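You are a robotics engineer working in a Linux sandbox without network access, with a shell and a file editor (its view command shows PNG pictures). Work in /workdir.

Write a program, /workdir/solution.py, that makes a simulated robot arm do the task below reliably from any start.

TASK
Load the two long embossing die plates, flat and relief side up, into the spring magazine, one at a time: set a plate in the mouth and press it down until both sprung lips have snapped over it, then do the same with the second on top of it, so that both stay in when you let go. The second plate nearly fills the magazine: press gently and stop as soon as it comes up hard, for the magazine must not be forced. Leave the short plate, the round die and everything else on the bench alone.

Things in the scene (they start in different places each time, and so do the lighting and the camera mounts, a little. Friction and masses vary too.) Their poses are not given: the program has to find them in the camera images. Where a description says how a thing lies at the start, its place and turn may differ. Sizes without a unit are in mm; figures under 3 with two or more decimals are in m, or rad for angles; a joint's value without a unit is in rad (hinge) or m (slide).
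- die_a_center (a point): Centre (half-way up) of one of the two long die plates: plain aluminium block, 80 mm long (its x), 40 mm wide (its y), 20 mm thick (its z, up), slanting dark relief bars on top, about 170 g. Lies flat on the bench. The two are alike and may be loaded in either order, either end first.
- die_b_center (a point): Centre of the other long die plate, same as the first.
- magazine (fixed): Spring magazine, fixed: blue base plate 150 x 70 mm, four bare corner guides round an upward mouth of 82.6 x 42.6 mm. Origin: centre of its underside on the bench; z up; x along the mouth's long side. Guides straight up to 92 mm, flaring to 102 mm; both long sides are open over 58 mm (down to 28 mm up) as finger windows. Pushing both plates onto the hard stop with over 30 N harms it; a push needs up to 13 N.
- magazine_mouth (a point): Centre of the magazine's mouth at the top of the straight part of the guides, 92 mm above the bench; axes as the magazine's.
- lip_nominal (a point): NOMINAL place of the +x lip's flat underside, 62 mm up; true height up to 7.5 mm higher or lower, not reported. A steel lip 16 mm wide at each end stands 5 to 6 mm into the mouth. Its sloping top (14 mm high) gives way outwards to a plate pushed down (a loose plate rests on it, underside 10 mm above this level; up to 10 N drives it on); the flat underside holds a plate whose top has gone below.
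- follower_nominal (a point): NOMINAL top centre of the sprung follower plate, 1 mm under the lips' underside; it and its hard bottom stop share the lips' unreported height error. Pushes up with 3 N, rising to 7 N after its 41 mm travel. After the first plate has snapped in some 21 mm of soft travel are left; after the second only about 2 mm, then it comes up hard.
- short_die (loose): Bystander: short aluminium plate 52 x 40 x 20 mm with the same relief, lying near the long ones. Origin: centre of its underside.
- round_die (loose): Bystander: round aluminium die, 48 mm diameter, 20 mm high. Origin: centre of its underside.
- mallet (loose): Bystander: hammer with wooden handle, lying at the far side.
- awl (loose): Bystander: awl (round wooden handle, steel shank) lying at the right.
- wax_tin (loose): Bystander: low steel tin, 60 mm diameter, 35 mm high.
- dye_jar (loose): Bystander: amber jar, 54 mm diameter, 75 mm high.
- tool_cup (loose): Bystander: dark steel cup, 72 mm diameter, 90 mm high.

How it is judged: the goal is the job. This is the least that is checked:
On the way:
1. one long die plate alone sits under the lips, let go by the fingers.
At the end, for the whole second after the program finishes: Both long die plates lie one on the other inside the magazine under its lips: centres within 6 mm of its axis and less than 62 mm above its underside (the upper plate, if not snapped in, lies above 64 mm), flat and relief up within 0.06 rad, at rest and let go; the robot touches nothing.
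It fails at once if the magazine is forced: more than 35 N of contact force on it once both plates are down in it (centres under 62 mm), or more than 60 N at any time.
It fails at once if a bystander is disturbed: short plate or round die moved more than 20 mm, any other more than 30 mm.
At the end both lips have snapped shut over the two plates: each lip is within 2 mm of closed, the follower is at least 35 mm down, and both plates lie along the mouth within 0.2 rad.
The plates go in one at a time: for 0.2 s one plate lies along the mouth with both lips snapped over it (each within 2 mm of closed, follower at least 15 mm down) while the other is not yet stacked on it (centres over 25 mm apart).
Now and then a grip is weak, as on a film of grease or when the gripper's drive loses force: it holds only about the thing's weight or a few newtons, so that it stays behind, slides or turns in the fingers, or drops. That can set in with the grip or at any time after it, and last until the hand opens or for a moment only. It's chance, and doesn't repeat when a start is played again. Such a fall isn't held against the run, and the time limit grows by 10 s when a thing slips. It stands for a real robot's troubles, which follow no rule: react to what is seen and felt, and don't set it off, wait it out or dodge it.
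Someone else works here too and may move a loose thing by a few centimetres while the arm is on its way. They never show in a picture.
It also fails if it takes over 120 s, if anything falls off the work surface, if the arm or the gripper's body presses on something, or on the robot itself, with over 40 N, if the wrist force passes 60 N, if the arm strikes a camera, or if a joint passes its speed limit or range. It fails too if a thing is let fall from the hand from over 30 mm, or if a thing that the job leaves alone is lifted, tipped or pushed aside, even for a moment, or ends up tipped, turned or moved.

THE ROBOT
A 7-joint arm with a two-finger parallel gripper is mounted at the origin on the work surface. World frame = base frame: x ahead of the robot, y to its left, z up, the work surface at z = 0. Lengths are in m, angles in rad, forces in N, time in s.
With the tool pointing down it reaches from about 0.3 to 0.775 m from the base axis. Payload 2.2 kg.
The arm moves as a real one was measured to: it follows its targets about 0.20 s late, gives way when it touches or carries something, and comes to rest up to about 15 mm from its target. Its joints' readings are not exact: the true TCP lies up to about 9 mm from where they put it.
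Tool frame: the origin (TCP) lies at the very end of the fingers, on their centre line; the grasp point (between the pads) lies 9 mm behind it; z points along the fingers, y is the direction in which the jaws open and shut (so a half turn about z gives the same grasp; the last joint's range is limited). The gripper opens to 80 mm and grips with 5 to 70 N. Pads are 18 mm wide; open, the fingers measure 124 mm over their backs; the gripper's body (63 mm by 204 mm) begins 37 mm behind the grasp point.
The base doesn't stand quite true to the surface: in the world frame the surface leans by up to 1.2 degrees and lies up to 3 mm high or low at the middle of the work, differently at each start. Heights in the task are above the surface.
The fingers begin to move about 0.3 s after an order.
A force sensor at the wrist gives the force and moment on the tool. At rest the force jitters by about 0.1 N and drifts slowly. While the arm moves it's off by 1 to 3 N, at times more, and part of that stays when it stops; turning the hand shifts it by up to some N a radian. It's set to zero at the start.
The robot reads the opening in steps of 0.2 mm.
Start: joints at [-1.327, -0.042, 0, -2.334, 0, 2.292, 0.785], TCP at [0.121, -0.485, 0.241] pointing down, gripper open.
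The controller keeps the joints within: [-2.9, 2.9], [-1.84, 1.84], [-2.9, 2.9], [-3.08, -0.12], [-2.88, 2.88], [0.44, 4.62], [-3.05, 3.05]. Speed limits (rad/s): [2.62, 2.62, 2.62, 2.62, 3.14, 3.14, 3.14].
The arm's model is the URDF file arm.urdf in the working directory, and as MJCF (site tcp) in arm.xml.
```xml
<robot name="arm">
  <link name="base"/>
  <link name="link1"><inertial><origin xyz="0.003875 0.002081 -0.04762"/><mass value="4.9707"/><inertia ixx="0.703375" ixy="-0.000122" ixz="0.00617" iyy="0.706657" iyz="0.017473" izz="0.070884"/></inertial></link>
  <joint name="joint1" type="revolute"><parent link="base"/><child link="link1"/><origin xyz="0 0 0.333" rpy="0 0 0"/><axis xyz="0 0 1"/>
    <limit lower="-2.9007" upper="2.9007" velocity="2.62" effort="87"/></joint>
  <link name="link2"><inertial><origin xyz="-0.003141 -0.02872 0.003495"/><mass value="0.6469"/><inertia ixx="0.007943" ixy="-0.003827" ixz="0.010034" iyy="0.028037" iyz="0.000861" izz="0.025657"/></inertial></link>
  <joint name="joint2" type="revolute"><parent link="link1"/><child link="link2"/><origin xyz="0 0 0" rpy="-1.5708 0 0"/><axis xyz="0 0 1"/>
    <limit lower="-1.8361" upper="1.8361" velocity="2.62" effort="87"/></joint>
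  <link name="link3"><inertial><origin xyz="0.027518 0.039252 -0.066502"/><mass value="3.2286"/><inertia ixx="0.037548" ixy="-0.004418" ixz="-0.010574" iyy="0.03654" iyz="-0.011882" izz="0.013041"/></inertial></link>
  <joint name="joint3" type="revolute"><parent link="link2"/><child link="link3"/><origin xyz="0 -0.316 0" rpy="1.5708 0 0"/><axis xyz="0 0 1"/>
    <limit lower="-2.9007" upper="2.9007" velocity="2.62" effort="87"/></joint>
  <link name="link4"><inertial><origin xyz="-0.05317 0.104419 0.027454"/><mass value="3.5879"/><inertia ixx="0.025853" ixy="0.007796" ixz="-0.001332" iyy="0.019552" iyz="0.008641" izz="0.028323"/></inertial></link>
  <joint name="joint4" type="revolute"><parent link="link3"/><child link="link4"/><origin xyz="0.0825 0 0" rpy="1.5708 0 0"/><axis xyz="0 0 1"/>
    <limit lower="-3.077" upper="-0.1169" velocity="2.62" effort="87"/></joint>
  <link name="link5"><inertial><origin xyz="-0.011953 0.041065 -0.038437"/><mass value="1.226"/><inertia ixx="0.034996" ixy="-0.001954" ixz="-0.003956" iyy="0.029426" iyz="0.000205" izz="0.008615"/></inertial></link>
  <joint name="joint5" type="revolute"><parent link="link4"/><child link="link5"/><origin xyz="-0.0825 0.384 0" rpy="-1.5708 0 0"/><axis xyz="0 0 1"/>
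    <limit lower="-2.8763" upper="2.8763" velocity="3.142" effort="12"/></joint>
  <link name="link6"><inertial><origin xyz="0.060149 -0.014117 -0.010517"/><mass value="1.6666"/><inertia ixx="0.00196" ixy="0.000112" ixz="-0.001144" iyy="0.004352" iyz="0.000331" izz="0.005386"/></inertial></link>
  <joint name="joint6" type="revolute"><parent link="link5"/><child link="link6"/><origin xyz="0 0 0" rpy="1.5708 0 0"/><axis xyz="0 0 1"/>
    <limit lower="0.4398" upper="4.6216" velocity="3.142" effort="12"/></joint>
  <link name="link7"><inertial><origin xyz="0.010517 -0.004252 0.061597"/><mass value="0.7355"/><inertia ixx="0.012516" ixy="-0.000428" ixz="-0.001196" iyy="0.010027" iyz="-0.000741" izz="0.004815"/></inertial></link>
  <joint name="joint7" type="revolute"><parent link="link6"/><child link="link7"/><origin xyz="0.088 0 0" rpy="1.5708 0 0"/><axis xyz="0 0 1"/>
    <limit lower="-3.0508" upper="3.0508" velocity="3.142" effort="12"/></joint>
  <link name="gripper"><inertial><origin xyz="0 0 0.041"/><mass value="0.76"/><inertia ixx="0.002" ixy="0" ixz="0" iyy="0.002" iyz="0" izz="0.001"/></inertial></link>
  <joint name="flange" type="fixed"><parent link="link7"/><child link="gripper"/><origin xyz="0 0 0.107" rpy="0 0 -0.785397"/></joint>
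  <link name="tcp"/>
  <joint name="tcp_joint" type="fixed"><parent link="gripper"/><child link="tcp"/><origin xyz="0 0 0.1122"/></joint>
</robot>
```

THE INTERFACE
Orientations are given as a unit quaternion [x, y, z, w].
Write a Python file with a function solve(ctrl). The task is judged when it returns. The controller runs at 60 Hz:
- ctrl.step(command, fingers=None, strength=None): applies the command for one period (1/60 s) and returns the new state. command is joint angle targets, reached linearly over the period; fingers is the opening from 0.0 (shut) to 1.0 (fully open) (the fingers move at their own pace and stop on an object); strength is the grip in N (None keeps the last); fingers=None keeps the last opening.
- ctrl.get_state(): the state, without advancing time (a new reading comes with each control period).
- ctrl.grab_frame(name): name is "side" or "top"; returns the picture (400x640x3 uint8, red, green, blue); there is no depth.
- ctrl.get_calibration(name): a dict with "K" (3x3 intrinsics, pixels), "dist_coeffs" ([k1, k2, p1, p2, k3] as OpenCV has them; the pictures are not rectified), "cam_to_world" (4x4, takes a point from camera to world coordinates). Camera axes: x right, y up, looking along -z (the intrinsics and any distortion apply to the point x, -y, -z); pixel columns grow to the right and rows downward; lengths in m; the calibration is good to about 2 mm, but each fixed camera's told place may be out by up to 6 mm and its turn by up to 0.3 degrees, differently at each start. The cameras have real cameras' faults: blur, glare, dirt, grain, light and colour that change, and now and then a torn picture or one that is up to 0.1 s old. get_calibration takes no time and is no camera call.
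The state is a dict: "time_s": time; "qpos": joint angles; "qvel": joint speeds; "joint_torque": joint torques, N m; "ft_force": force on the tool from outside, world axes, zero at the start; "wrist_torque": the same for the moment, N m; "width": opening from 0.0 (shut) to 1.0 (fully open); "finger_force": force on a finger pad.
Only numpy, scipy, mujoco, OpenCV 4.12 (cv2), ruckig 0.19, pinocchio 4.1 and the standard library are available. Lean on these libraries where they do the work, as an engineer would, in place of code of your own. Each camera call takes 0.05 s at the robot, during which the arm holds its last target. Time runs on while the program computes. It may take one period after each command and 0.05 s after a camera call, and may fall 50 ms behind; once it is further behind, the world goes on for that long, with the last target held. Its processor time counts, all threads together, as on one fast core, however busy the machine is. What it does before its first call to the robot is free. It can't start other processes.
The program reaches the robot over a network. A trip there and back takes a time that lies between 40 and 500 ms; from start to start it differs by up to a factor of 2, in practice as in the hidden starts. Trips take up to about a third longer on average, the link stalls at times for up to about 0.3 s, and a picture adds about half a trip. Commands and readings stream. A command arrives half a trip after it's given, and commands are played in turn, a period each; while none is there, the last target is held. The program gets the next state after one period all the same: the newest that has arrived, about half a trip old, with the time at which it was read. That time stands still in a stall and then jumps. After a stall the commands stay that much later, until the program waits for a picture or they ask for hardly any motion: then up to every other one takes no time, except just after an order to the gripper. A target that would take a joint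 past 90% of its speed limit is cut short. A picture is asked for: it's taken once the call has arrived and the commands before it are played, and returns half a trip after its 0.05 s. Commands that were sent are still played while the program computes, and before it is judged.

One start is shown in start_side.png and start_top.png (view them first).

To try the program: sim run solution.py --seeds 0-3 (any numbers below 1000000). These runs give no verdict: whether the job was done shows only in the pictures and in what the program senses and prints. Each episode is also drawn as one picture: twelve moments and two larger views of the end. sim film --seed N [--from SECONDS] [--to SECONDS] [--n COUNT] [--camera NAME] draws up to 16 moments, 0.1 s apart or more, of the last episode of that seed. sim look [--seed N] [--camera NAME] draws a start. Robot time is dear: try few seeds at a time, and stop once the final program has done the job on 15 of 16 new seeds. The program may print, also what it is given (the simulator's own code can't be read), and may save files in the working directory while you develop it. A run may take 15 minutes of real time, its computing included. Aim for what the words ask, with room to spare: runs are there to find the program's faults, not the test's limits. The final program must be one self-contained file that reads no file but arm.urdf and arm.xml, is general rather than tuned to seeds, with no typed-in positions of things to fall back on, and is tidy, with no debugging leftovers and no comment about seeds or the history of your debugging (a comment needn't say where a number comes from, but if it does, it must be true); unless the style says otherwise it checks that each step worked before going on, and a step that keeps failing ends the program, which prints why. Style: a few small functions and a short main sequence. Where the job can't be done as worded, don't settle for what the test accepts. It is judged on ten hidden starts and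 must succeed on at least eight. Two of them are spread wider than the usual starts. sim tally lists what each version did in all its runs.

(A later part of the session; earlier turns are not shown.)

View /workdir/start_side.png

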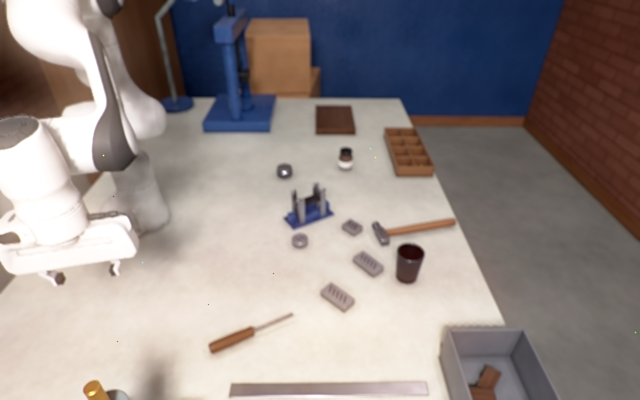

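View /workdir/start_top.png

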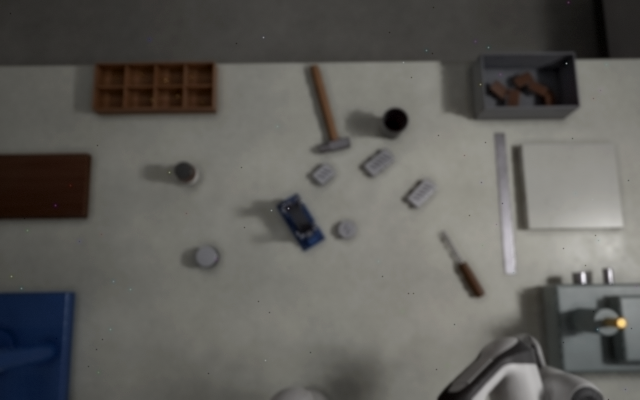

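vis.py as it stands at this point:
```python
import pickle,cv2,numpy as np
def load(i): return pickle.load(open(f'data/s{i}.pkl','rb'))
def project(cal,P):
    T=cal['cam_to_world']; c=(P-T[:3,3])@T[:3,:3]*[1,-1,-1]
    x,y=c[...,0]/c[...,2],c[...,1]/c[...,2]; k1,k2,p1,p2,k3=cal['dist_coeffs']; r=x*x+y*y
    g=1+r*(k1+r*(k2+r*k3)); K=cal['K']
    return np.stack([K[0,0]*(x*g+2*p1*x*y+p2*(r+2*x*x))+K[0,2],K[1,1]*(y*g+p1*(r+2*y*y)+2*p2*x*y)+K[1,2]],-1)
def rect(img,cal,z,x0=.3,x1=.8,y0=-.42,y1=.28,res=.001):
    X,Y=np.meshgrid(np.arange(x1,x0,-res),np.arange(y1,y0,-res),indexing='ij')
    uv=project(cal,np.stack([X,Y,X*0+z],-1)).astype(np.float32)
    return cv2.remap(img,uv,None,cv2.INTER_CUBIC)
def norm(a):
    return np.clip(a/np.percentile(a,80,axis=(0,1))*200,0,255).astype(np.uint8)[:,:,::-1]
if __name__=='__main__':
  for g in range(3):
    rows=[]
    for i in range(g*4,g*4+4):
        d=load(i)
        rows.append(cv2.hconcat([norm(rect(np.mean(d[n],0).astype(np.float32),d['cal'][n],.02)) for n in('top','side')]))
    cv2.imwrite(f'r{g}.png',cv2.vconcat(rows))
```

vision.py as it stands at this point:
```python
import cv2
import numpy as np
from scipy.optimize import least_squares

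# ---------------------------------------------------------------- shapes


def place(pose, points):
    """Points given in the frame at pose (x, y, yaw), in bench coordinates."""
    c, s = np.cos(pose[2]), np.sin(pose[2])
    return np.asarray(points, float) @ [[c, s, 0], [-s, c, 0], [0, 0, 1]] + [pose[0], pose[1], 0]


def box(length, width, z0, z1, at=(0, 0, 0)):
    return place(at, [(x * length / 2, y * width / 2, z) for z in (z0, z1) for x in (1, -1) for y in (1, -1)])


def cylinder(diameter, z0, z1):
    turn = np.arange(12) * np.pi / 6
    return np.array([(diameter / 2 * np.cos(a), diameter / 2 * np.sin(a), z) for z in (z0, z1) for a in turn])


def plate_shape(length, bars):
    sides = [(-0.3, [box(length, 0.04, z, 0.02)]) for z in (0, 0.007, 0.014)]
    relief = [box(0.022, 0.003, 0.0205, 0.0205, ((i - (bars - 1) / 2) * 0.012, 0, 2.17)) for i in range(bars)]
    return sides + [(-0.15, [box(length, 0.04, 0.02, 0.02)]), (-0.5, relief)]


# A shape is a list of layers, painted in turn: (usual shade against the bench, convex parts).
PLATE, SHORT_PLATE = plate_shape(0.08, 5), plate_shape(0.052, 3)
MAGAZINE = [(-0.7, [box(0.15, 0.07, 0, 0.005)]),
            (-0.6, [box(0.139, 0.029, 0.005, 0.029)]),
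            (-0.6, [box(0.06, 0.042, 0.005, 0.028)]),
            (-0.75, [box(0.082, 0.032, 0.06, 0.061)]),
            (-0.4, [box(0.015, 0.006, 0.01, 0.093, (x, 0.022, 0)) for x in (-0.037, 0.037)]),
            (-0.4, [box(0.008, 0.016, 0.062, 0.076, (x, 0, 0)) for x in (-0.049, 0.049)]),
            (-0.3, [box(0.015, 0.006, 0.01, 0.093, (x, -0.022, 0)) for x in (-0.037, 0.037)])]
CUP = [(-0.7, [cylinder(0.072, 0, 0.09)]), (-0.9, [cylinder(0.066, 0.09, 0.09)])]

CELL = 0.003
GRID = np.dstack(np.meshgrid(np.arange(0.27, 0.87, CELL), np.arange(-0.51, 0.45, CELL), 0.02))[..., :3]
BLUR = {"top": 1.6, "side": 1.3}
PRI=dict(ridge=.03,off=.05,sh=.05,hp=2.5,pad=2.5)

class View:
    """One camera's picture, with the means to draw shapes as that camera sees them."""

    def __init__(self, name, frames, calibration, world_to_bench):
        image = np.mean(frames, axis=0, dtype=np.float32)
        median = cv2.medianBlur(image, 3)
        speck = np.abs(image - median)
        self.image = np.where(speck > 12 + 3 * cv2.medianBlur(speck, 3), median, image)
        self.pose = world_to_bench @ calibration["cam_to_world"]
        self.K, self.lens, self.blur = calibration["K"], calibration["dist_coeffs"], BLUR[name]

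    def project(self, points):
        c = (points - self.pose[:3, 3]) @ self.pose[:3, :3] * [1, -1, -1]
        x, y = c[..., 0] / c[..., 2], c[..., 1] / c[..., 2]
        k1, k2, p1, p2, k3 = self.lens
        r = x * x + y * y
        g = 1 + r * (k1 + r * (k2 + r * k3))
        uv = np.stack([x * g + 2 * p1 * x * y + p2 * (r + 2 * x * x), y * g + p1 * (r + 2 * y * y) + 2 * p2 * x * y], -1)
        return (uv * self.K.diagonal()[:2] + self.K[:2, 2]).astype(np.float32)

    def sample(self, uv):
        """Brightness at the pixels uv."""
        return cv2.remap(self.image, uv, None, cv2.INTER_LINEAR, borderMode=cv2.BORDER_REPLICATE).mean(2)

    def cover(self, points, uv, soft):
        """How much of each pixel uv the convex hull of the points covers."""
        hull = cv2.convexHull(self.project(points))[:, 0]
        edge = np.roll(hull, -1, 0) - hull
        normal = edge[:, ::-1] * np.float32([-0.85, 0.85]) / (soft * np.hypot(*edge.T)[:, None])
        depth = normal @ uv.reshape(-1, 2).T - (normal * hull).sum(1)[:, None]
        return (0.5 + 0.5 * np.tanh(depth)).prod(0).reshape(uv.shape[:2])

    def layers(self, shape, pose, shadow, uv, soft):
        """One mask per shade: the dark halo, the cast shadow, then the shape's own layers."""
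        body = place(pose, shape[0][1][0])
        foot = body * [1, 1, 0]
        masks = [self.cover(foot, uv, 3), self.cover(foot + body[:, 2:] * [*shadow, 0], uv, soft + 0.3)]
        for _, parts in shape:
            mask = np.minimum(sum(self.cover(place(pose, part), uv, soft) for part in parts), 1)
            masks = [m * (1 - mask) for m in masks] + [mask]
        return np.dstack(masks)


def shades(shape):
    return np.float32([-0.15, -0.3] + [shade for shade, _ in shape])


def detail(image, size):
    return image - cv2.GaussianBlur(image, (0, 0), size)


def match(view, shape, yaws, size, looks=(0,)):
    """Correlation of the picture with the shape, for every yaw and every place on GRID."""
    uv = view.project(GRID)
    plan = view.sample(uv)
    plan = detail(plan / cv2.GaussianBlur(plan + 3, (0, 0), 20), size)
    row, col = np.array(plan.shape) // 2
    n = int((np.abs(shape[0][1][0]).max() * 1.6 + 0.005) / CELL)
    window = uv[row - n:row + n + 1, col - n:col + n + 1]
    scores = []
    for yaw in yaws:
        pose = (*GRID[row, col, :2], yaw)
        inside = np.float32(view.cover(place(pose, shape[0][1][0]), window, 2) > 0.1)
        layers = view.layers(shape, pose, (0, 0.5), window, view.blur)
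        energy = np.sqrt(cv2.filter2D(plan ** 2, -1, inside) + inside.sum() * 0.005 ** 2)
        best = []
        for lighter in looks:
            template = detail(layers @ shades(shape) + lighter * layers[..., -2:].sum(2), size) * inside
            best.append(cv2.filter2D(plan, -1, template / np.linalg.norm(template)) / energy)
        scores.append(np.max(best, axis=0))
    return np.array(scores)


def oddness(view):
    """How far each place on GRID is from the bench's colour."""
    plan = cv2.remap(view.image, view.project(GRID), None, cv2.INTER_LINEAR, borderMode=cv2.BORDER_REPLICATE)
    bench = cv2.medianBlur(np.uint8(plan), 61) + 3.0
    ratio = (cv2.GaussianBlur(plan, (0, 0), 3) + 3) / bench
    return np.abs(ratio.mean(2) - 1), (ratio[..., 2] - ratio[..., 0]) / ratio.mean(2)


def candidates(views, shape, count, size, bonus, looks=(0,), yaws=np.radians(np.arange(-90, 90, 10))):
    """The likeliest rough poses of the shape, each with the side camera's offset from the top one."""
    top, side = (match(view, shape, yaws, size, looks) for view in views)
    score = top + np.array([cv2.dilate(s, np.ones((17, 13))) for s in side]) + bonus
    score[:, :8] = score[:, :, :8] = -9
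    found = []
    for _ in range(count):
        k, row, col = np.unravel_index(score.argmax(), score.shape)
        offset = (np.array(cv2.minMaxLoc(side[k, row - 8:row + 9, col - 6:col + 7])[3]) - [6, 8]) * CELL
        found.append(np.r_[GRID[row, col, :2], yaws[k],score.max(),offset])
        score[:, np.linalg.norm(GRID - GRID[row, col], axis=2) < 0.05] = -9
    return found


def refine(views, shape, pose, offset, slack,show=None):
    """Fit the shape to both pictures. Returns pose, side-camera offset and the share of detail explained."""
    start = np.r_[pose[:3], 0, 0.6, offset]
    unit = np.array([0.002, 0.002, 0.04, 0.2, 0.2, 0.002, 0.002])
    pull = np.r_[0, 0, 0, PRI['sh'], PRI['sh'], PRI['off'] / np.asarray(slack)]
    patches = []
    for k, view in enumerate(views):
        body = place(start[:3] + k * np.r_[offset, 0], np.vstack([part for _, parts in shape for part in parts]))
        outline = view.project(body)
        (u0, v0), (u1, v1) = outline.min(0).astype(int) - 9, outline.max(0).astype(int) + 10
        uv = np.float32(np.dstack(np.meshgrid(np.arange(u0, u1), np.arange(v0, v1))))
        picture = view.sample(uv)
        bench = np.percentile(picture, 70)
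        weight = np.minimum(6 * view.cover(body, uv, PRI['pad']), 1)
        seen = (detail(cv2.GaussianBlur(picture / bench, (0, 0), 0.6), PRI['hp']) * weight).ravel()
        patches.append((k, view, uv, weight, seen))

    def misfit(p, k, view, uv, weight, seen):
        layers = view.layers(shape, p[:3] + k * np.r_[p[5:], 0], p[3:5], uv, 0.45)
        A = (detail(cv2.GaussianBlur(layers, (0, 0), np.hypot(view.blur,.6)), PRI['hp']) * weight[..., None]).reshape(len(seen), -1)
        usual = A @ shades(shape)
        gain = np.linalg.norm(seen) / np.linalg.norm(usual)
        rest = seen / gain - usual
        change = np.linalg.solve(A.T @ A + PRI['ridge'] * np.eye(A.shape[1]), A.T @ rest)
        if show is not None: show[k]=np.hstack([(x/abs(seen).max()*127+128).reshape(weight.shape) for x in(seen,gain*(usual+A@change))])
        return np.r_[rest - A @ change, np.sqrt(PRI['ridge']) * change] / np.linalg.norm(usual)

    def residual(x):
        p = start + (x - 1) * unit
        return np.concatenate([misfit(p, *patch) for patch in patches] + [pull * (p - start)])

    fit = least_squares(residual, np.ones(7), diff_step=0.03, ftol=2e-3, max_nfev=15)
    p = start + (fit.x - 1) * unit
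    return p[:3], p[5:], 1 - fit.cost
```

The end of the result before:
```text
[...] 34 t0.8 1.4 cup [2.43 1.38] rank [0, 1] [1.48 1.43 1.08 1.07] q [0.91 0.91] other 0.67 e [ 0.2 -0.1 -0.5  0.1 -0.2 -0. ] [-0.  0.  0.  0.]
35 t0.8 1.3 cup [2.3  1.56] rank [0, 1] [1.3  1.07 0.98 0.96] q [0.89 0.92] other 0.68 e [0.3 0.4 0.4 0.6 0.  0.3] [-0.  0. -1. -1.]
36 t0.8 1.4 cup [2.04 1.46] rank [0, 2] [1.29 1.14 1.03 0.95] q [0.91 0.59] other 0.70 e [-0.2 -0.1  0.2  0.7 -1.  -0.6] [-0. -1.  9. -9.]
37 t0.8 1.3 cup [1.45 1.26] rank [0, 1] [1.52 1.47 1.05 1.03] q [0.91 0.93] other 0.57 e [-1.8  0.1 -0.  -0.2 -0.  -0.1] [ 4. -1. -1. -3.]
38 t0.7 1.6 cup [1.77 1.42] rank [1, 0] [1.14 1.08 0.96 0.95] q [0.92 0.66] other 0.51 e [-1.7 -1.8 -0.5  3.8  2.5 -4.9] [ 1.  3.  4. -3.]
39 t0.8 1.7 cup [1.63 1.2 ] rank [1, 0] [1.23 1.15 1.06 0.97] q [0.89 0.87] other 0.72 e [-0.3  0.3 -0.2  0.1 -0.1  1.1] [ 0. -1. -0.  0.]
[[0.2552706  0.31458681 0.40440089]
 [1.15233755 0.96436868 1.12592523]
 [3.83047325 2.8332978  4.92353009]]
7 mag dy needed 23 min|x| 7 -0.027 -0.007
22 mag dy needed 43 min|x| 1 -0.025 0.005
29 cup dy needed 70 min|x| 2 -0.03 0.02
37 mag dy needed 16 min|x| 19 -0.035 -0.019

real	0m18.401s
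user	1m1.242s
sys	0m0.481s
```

```bash
cd /workdir; cat > solution.py <<'E'
"""Load the two long die plates into the spring magazine.

The cameras find the magazine and the plates. The fingers then feel the magazine, which tells where it
really is for the arm and by how much the cameras are out. Each plate is picked up, set on the lips,
let go, and pressed home with the shut fingertips.

Poses are (x, y, yaw) for things and (x, y, z, yaw) for the hand, in a frame level with the bench.
"""
from collections import deque

import cv2
import mujoco
import numpy as np
from scipy.optimize import least_squares
from scipy.spatial.transform import Rotation

cv2.setNumThreads(1)

DT = 1 / 60
TRIES = 4
HOVER = 0.15        # fingertip height for travelling and for looking under the hand
HARD = 16.0         # N; more than a push needs, well short of harming the magazine


class Failed(Exception):
    """A step did not work."""


# ---------------------------------------------------------------- shapes

def place(pose, points):
    """Points given in the frame at pose, in bench coordinates."""
    c, s = np.cos(pose[2]), np.sin(pose[2])
    return np.asarray(points, float) @ [[c, s, 0], [-s, c, 0], [0, 0, 1]] + [pose[0], pose[1], 0]


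def local(pose, points):
    """Bench points in the frame at pose."""
    return place((0, 0, -pose[2]), points - np.r_[pose[:2], 0])


def box(length, width, z0, z1, at=(0, 0, 0)):
    return place(at, [(x * length / 2, y * width / 2, z) for z in (z0, z1) for x in (1, -1) for y in (1, -1)])


def cylinder(diameter, z0, z1):
    turn = np.arange(16) * np.pi / 8
    return np.array([(diameter / 2 * np.cos(a), diameter / 2 * np.sin(a), z) for z in (z0, z1) for a in turn])


def plate_shape(length, bars):
    sides = [(-0.3, [box(length, 0.04, z, 0.02)]) for z in (0, 0.007, 0.014)]
    relief = [box(0.022, 0.003, 0.0205, 0.0205, ((i - (bars - 1) / 2) * 0.012, 0, 2.17)) for i in range(bars)]
    return sides + [(-0.15, [box(length, 0.04, 0.02, 0.02)]), (-0.5, relief)]


# A shape is a list of layers, painted in turn: (usual shade against the bench, convex parts).
PLATE, SHORT_PLATE = plate_shape(0.08, 5), plate_shape(0.052, 3)
MAGAZINE = [(-0.7, [box(0.15, 0.07, 0, 0.005)]),
            (-0.6, [box(0.139, 0.029, 0.005, 0.029)]),
            (-0.6, [box(0.06, 0.042, 0.005, 0.028)]),
            (-0.75, [box(0.082, 0.032, 0.06, 0.061)]),
            (-0.4, [box(0.015, 0.006, 0.01, 0.093, (x, 0.022, 0)) for x in (-0.037, 0.037)]),
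            (-0.4, [box(0.008, 0.016, 0.062, 0.076, (x, 0, 0)) for x in (-0.049, 0.049)]),
            (-0.3, [box(0.015, 0.006, 0.01, 0.093, (x, -0.022, 0)) for x in (-0.037, 0.037)])]
CUP = [(-0.7, [cylinder(0.072, 0, 0.09)]), (-0.9, [cylinder(0.066, 0.09, 0.09)])]


# ---------------------------------------------------------------- vision

CELL = 0.003        # the searched part of the bench, as a grid at the height of a plate's top
GRID = np.dstack(np.meshgrid(np.arange(0.27, 0.87, CELL), np.arange(-0.51, 0.45, CELL), 0.02))
YAWS = np.radians(np.arange(-90, 90, 10))
BLUR = {"top": 1.6, "side": 1.3}    # pixels


class View:
    """One camera's picture, with the means to draw shapes as that camera sees them."""

    def __init__(self, ctrl, name, world_to_bench, frames):
        image = np.mean([ctrl.grab_frame(name) for _ in range(frames)], axis=0, dtype=np.float32)
        median = cv2.medianBlur(image, 3)
        speck = np.abs(image - median)
        self.image = np.where(speck > 12 + 3 * cv2.medianBlur(speck, 3), median, image)
        calibration = ctrl.get_calibration(name)
        self.pose = world_to_bench @ calibration["cam_to_world"]
        self.K, self.lens, self.blur = calibration["K"], calibration["dist_coeffs"], BLUR[name]

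    def project(self, points):
        c = (points - self.pose[:3, 3]) @ self.pose[:3, :3] * [1, -1, -1]
        x, y = c[..., 0] / c[..., 2], c[..., 1] / c[..., 2]
        k1, k2, p1, p2, k3 = self.lens
        r = x * x + y * y
        g = 1 + r * (k1 + r * (k2 + r * k3))
        u, v = x * g + 2 * p1 * x * y + p2 * (r + 2 * x * x), y * g + p1 * (r + 2 * y * y) + 2 * p2 * x * y
        return np.float32(np.stack([u, v], -1) * self.K.diagonal()[:2] + self.K[:2, 2])

    def sample(self, uv):
        return cv2.remap(self.image, uv, None, cv2.INTER_LINEAR, borderMode=cv2.BORDER_REPLICATE)

    def tint(self):
        """How much darker and how much bluer than the bench each place on GRID is."""
        plan = self.sample(self.project(GRID))
        ratio = (cv2.GaussianBlur(plan, (0, 0), 3) + 3) / (cv2.medianBlur(np.uint8(plan), 61) + 3.0)
        return 1 - ratio.mean(2), (ratio[..., 2] - ratio[..., 0]) / ratio.mean(2)

    def cover(self, points, uv, soft):
        """How much of each pixel uv the convex hull of the points covers."""
        hull = cv2.convexHull(self.project(points))[:, 0]
        edge = np.roll(hull, -1, 0) - hull
        normal = edge[:, ::-1] * np.float32([-0.85, 0.85]) / (soft * np.hypot(*edge.T)[:, None])
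        depth = normal @ uv.reshape(-1, 2).T - (normal * hull).sum(1)[:, None]
        return (0.5 + 0.5 * np.tanh(depth)).prod(0).reshape(uv.shape[:2])

    def layers(self, shape, pose, shadow, uv, soft):
        """One mask per shade: the dark halo, the cast shadow, then the shape's own layers."""
        body = place(pose, shape[0][1][0])
        foot = body * [1, 1, 0]
        masks = [self.cover(foot, uv, 3), self.cover(foot + body[:, 2:] * [*shadow, 0], uv, soft + 0.3)]
        for _, parts in shape:
            mask = np.minimum(sum(self.cover(place(pose, part), uv, soft) for part in parts), 1)
            masks = [m * (1 - mask) for m in masks] + [mask]
        return np.dstack(masks)


def shades(shape):
    return np.float32([-0.15, -0.3] + [shade for shade, _ in shape])


def detail(image, size):
    return image - cv2.GaussianBlur(image, (0, 0), size)


def distance_to(pose):
    return np.linalg.norm(GRID[..., :2] - pose[:2], axis=2)


def match(view, shape, yaws, size, sheens):
    """Correlation of the picture with the shape, for every yaw and every place on GRID."""
    uv = view.project(GRID)
    plan = view.sample(uv).mean(2)
    plan = detail(plan / cv2.GaussianBlur(plan + 3, (0, 0), 20), size)
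    row, col = np.array(plan.shape) // 2
    n = int((np.abs(shape[0][1][0]).max() * 1.6 + 0.005) / CELL)
    window = uv[row - n:row + n + 1, col - n:col + n + 1]
    scores = []
    for yaw in yaws:
        pose = (*GRID[row, col, :2], yaw)
        inside = np.float32(view.cover(place(pose, shape[0][1][0]), window, 2) > 0.1)
        layers = view.layers(shape, pose, (0, 0.5), window, view.blur)
        templates = [detail(layers @ shades(shape) + s * layers[..., -2:].sum(2), size) * inside for s in sheens]
        best = np.max([cv2.filter2D(plan, -1, t / np.linalg.norm(t)) for t in templates], axis=0)
        scores.append(best / np.sqrt(cv2.filter2D(plan ** 2, -1, inside) + inside.sum() * 0.005 ** 2))
    return np.array(scores)


def candidates(views, shape, bonus, size, play, yaws=YAWS, sheens=(0,)):
    """Rough poses of the shape, likeliest first, each with the side view's offset (up to play cells)."""
    top, side = (match(view, shape, yaws, size, sheens) for view in views)
    nx, ny = play
    score = top + np.array([cv2.dilate(s, np.ones((2 * ny + 1, 2 * nx + 1))) for s in side]) + bonus
    score[:, :ny] = score[:, :, :nx] = -np.inf
    while True:
        k, row, col = np.unravel_index(score.argmax(), score.shape)
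        pose = np.r_[GRID[row, col, :2], yaws[k]]
        peak = cv2.minMaxLoc(side[k, row - ny:row + ny + 1, col - nx:col + nx + 1])[3]
        yield pose, np.subtract(peak, play) * CELL
        score[:, distance_to(pose) < 0.05] = -np.inf


def refine(views, shape, pose, offset):
    """Fit the shape to both pictures. Returns the share of detail explained, the pose and the offset."""
    start = np.r_[pose, 0, 0.6, offset]     # pose, shadow per unit of height, side view's offset
    unit = np.array([0.002, 0.002, 0.04, 0.2, 0.2, 0.002, 0.002])
    pull = np.array([0, 0, 0, 0.05, 0.05, 5, 5])
    ridge = 0.03                            # keeps the shades near the usual ones

    def patch(k, view):
        body = place(pose + k * np.r_[offset, 0], np.vstack([part for _, parts in shape for part in parts]))
        outline = view.project(body).astype(int)
        (u0, v0), (u1, v1) = outline.min(0) - 9, outline.max(0) + 10
        uv = np.float32(np.dstack(np.meshgrid(np.arange(u0, u1), np.arange(v0, v1))))
        weight = np.minimum(6 * view.cover(body, uv, 2.5), 1)
        seen = detail(cv2.GaussianBlur(view.sample(uv).mean(2), (0, 0), 0.6), 2.5) * weight
        return k, view, uv, weight[..., None], seen.ravel() / (np.linalg.norm(seen) + 1e-6)

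    def misfit(p, k, view, uv, weight, seen):
        layers = view.layers(shape, p[:3] + k * np.r_[p[5:], 0], p[3:5], uv, 0.45)
        A = (detail(cv2.GaussianBlur(layers, (0, 0), np.hypot(view.blur, 0.6)), 2.5) * weight).reshape(len(seen), -1)
        usual = A @ shades(shape)
        size = np.linalg.norm(usual) + 1e-6
        rest = seen * size - usual
        change = np.linalg.solve(A.T @ A + ridge * np.eye(A.shape[1]), A.T @ rest)
        return np.r_[rest - A @ change, np.sqrt(ridge) * change] / size

    def residual(x):
        p = start + (x - 1) * unit
        return np.concatenate([misfit(p, *args) for args in patches] + [pull * (p - start)])

    patches = [patch(k, view) for k, view in enumerate(views)]
    fit = least_squares(residual, np.ones(7), diff_step=0.03, ftol=2e-3, max_nfev=15)
    p = start + (fit.x - 1) * unit
    return 1 - fit.cost, p[:3], p[5:]


def find_magazine(views):
    """The magazine's pose in the top view, and how far off the side view has it."""
    blue = np.clip(cv2.dilate(views[1].tint()[1], np.ones((17, 13))), -0.3, 0.3)
    rough = next(candidates(views, MAGAZINE, blue - (distance_to((0, 0)) > 0.8), 6, (7, 10)))
    quality, pose, offset = refine(views, MAGAZINE, *refine(views, MAGAZINE, *rough)[1:])
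    if quality < 0.45:
        raise Failed("cannot make out the magazine")
    return pose, offset


def find_plates(views, magazine):
    """Poses of the long plates lying flat on the bench, the clearest first."""
    dark, blue = views[0].tint()
    bonus = -3 * np.maximum(np.abs(dark) - 0.28, 0) - 3 * np.maximum(np.abs(blue) - 0.12, 0)
    bonus -= 1.0 * (distance_to((0, 0)) > 0.8) + (distance_to(magazine) < 0.06)
    rough = candidates(views, PLATE, bonus, 2.5, (1, 2), sheens=(-0.05, 0.25))
    fits = sorted((refine(views, PLATE, *next(rough)) for _ in range(5)), key=lambda fit: -fit[0])
    plates = []
    for _, pose, offset in fits[:3]:
        quality, pose, offset = refine(views, PLATE, pose, offset)
        if quality > 0.72 and all(np.linalg.norm(pose[:2] - p[:2]) > 0.035 for p in plates):
            if quality > 0.86 or quality > refine(views, SHORT_PLATE, pose, offset)[0]:
                plates.append(pose)
    return plates


def find_cup(views, magazine):
    dark, blue = views[0].tint()
    bonus = dark - np.abs(blue) - (distance_to(magazine) < 0.1)
    return refine(views, CUP, *next(candidates(views, CUP, bonus, 8, (2, 3), yaws=[0])))[1]
E
cat > t4.py <<'E'
from solution import *;import solution as S
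from vis import load,norm;import pickle,time
from multiprocessing import Pool
LAB=pickle.load(open('lab.pkl','rb'))
class C:
    def __init__(s,i):s.D=load(i);s.k=0
    def grab_frame(s,n):s.k+=1;return s.D[n][s.k%3]
    def get_calibration(s,n):return s.D['cal'][n]
def one(i):
    c=C(i);t=time.process_time();V=[View(c,n,np.eye(4),2) for n in('top','side')]
    Q=[];o=refine
    def rf(*a):r=o(*a);Q.append(round(r[0],2));return r
    S.refine=rf
    m,off=find_magazine(V);V[1].pose[:2,3]-=off;t0=time.process_time()-t
    P=find_plates(V,m);t1=time.process_time()-t;cup=find_cup(V,m);S.refine=o
    e=[min((((p-a[:3])*[1e3,1e3,57.3]*1) for a,b in LAB[i]),key=lambda e:np.hypot(*e[:2])) for p in P]
    for x in e:x[2]=(x[2]+90)%180-90
    v=norm(V[0].sample(V[0].project(GRID))).copy()
    for p,b,col in[(m,box(.15,.07,0,0),(0,255,255)),(cup,cylinder(.072,0,0),(255,0,255))]+[(c,box(.08,.04,0,0),(0,200,0)) for c in P]:
        cv2.polylines(v,[cv2.convexHull(((place(p,b)[:,:2]-GRID[0,0,:2])/CELL).astype(np.int32))],1,col)
    cv2.putText(v,str(i),(2,14),0,.5,(255,0,0))
    return '%d t %.1f %.1f %.1f n%d %s %s'%(i,t0,t1,time.process_time()-t,len(P),np.round(e,1).ravel(),np.array(Q)),v
if __name__=='__main__':
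    np.set_printoptions(suppress=True,linewidth=200)
    r=Pool(4).map(one,range(40))
    for s,_ in r:print(s)
    T=[x[1] for x in r];cv2.imwrite('z.png',cv2.vconcat([cv2.hconcat(T[r*10:r*10+10]) for r in range(4)]))
E
OMP_NUM_THREADS=1 python3 t4.py
```

View /workdir/z.png

```text
0 t 0.7 2.0 2.2 n2 [-0.2  0.3  0.1  0.2 -0.1  1.9] [0.78 0.77 0.93 0.9  0.61 0.52 0.32 0.93 0.91 0.56 0.78]
1 t 0.5 2.7 2.9 n2 [58.5  0.8  0.4  2.5  1.7 -0.3] [0.7  0.7  0.73 0.6  0.65 0.55 0.8  0.73 0.4  0.77 0.51 0.64 0.78]
2 t 0.6 2.2 2.4 n1 [ 0.2 -0.2  0.5] [0.82 0.82 0.91 0.53 0.41 0.6  0.55 0.91 0.6  0.51 0.8 ]
3 t 0.7 2.3 2.5 n3 [ -0.3   0.6   0.1   0.3  -1.    0.5  84.3 299.  -41.3] [0.59 0.63 0.9  0.95 0.76 0.61 0.53 0.95 0.89 0.74 0.57 0.44]
4 t 0.6 2.3 2.5 n2 [-0.   0.2 -0.3 -0.2 -0.  -0.1] [0.78 0.78 0.93 0.79 0.38 0.49 0.44 0.93 0.84 0.65 0.5  0.78]
5 t 0.6 2.3 2.5 n2 [ 0.2 -0.1  0.7  1.9  0.6  0.6] [0.7  0.7  0.89 0.84 0.56 0.7  0.5  0.9  0.78 0.63 0.49 0.74]
6 t 0.6 2.3 2.5 n2 [-0.2 -0.2 -0.  -0.9 -0.8 -0.9] [0.82 0.81 0.95 0.83 0.6  0.6  0.49 0.95 0.83 0.65 0.64 0.8 ]
7 t 0.6 2.1 2.3 n2 [ 1.  -0.1 -0.1 -0.3  0.6  0.3] [0.74 0.74 0.91 0.87 0.63 0.6  0.29 0.9  0.88 0.63 0.78]
8 t 0.5 2.0 2.2 n2 [-0.1  0.1  0.1  0.1  0.5 -0.2] [0.78 0.76 0.93 0.9  0.62 0.35 0.35 0.93 0.9  0.57 0.6 ]
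9 t 0.6 2.2 2.4 n2 [ 0.2  0.5 -0.1  0.2 -0.3  1. ] [0.78 0.77 0.93 0.84 0.38 0.61 0.57 0.91 0.84 0.61 0.57 0.47]
10 t 0.6 1.9 2.0 n2 [0.  0.1 0.4 0.2 0.  0.4] [0.76 0.76 0.92 0.94 0.57 0.5  0.36 0.93 0.92 0.56 0.8 ]
11 t 0.6 2.4 2.5 n3 [   0.2   -0.2    0.7    0.5   -0.1    0.9 -115.3 -266.2  -35.8] [0.76 0.76 0.93 0.87 0.58 0.5  0.78 0.92 0.88 0.85 0.76 0.45]
12 t 0.4 1.6 1.8 n2 [-0.2  0.1  1.3 -0.3  0.3  0.8] [0.73 0.72 0.9  0.88 0.6  0.4  0.25 0.9  0.88 0.6  0.47]
13 t 0.5 1.8 2.0 n2 [ 0.3 -0.3  0.3  0.7 -0.3 -0.2] [0.7  0.69 0.9  0.88 0.51 0.68 0.56 0.9  0.89 0.63 0.75]
14 t 0.5 2.6 2.7 n3 [   2.1    1.6   -0.3  -79.2 -135.3  -71.1   -0.7   -1.2   -0.2] [0.75 0.76 0.88 0.55 0.89 0.59 0.89 0.78 0.49 0.88 0.88 0.46]
15 t 0.5 2.4 2.6 n3 [-0.2 -0.  -0.  -0.3 -0.5  0.3 -4.5 50.2  0. ] [0.79 0.79 0.94 0.93 0.52 0.72 0.8  0.94 0.93 0.75 0.74 0.69]
16 t 0.5 2.1 2.3 n2 [-0.9 -0.4  0.8 -1.  -0.3  0.7] [0.77 0.77 0.83 0.8  0.59 0.47 0.65 0.83 0.49 0.81 0.64 0.63 0.73]
17 t 0.5 2.4 2.6 n3 [ -0.5   0.6   1.4   0.1   0.4   0.8 -72.4 300.4  53.8] [0.66 0.67 0.8  0.85 0.61 0.38 0.78 0.86 0.55 0.8  0.52 0.74 0.71 0.83]
18 t 0.6 2.7 2.8 n2 [-0.1  0.7  0.6  0.6 -0.1  0.5] [0.73 0.73 0.91 0.86 0.69 0.61 0.67 0.91 0.85 0.66 0.71 0.44]
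19 t 0.5 1.9 2.1 n2 [ 0.2 -0.3  0.   0.   0.1  0.6] [0.81 0.82 0.94 0.92 0.66 0.47 0.47 0.94 0.91 0.66 0.45]
20 t 0.7 2.2 2.4 n2 [ 0.9 -0.1  0.1 -0.2  0.6  1.1] [0.68 0.71 0.89 0.9  0.69 0.43 0.49 0.91 0.89 0.7  0.86]
21 t 0.5 2.0 2.1 n2 [-0.1  0.7 -0.6  0.5  0.1  0.7] [0.8  0.81 0.89 0.66 0.86 0.59 0.62 0.89 0.86 0.7  0.66 0.47]
22 t 0.5 2.0 2.2 n2 [-0.3  0.3 -0.3 -1.2  0.2  0.5] [0.68 0.69 0.84 0.77 0.75 0.43 0.42 0.9  0.77 0.7  0.64 0.82]
23 t 0.5 2.1 2.2 n2 [-0.4  0.2  0.5 -0.2  0.2  0.7] [0.83 0.83 0.92 0.9  0.71 0.66 0.44 0.92 0.9  0.64 0.23]
24 t 0.5 1.8 1.9 n2 [-0.1  0.   0.1 -0.2  0.2  0.6] [0.6  0.61 0.95 0.91 0.66 0.47 0.45 0.94 0.91 0.67 0.42]
25 t 0.6 2.3 2.6 n2 [-0.3 -0.1 -0.2 -0.2  0.1  1. ] [0.65 0.66 0.85 0.95 0.47 0.52 0.59 0.95 0.85 0.51 0.57 0.72]
26 t 0.7 2.2 2.4 n2 [-0.3 -0.3 -0.1  0.1  0.5 -0.4] [0.8  0.79 0.88 0.51 0.37 0.84 0.62 0.88 0.83 0.74 0.61 0.47]
27 t 0.7 2.2 2.3 n2 [-0.3  0.4  0.1 -0.1  0.1  0.8] [0.76 0.75 0.95 0.95 0.67 0.47 0.58 0.95 0.94 0.63 0.16]
28 t 0.6 2.0 2.3 n2 [ 0.1  0.3  0.2 -0.4  0.9  0.4] [0.78 0.79 0.94 0.86 0.56 0.51 0.33 0.94 0.86 0.55 0.79]
29 t 0.5 1.8 1.9 n2 [-0.   0.4 -0.3  0.  -0.  -0.4] [0.77 0.77 0.94 0.89 0.44 0.56 0.57 0.93 0.88 0.55 0.78]
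30 t 0.7 2.2 2.4 n2 [-0.5 -1.1  0.   0.2 -0.4  0.7] [0.82 0.82 0.9  0.94 0.44 0.42 0.41 0.93 0.91 0.36 0.43]
31 t 0.5 2.2 2.4 n2 [-0.6  0.1  1.7  0.5 -0.2  0.1] [0.72 0.71 0.88 0.87 0.33 0.55 0.62 0.88 0.87 0.58 0.42]
32 t 0.6 2.2 2.4 n2 [ 0.4 -0.4  0.4 -0.   0.4  0.2] [0.82 0.83 0.94 0.94 0.71 0.61 0.65 0.94 0.94 0.65 0.2 ]
33 t 0.6 2.1 2.3 n2 [-0.1  0.3 -0.2 -0.2  0.5  0.8] [0.79 0.79 0.87 0.95 0.53 0.42 0.52 0.95 0.87 0.55 0.83]
34 t 0.6 2.4 2.6 n3 [ 0.3 -0.1 -0.5  0.1 -0.1  0.1 75.  15.3 78.5] [0.7  0.7  0.91 0.91 0.5  0.75 0.76 0.9  0.91 0.72 0.59 0.82]
35 t 0.6 2.0 2.3 n2 [ 0.5 -0.1  0.4  0.   0.5  0.5] [0.69 0.69 0.89 0.92 0.64 0.62 0.42 0.91 0.89 0.63 0.78]
36 t 0.5 2.0 2.2 n2 [ 0.4 -0.5 -0.2 -0.2 -0.1  0.2] [0.76 0.76 0.91 0.93 0.6  0.71 0.6  0.88 0.91 0.68 0.81]
37 t 0.6 2.2 2.3 n2 [-0.2 -0.  -0.1 -1.8  0.2 -0.1] [0.68 0.7  0.91 0.93 0.43 0.61 0.6  0.93 0.91 0.59 0.21]
38 t 0.6 2.2 2.3 n1 [-0.   0.1 -0.4] [0.75 0.75 0.95 0.92 0.59 0.35 0.47 0.63 0.91 0.53 0.51]
39 t 0.6 2.5 2.7 n2 [-0.2  0.1 -0.2  0.1  0.1  0.9] [0.73 0.75 0.87 0.89 0.71 0.7  0.52 0.89 0.89 0.72 0.88 0.22]
```

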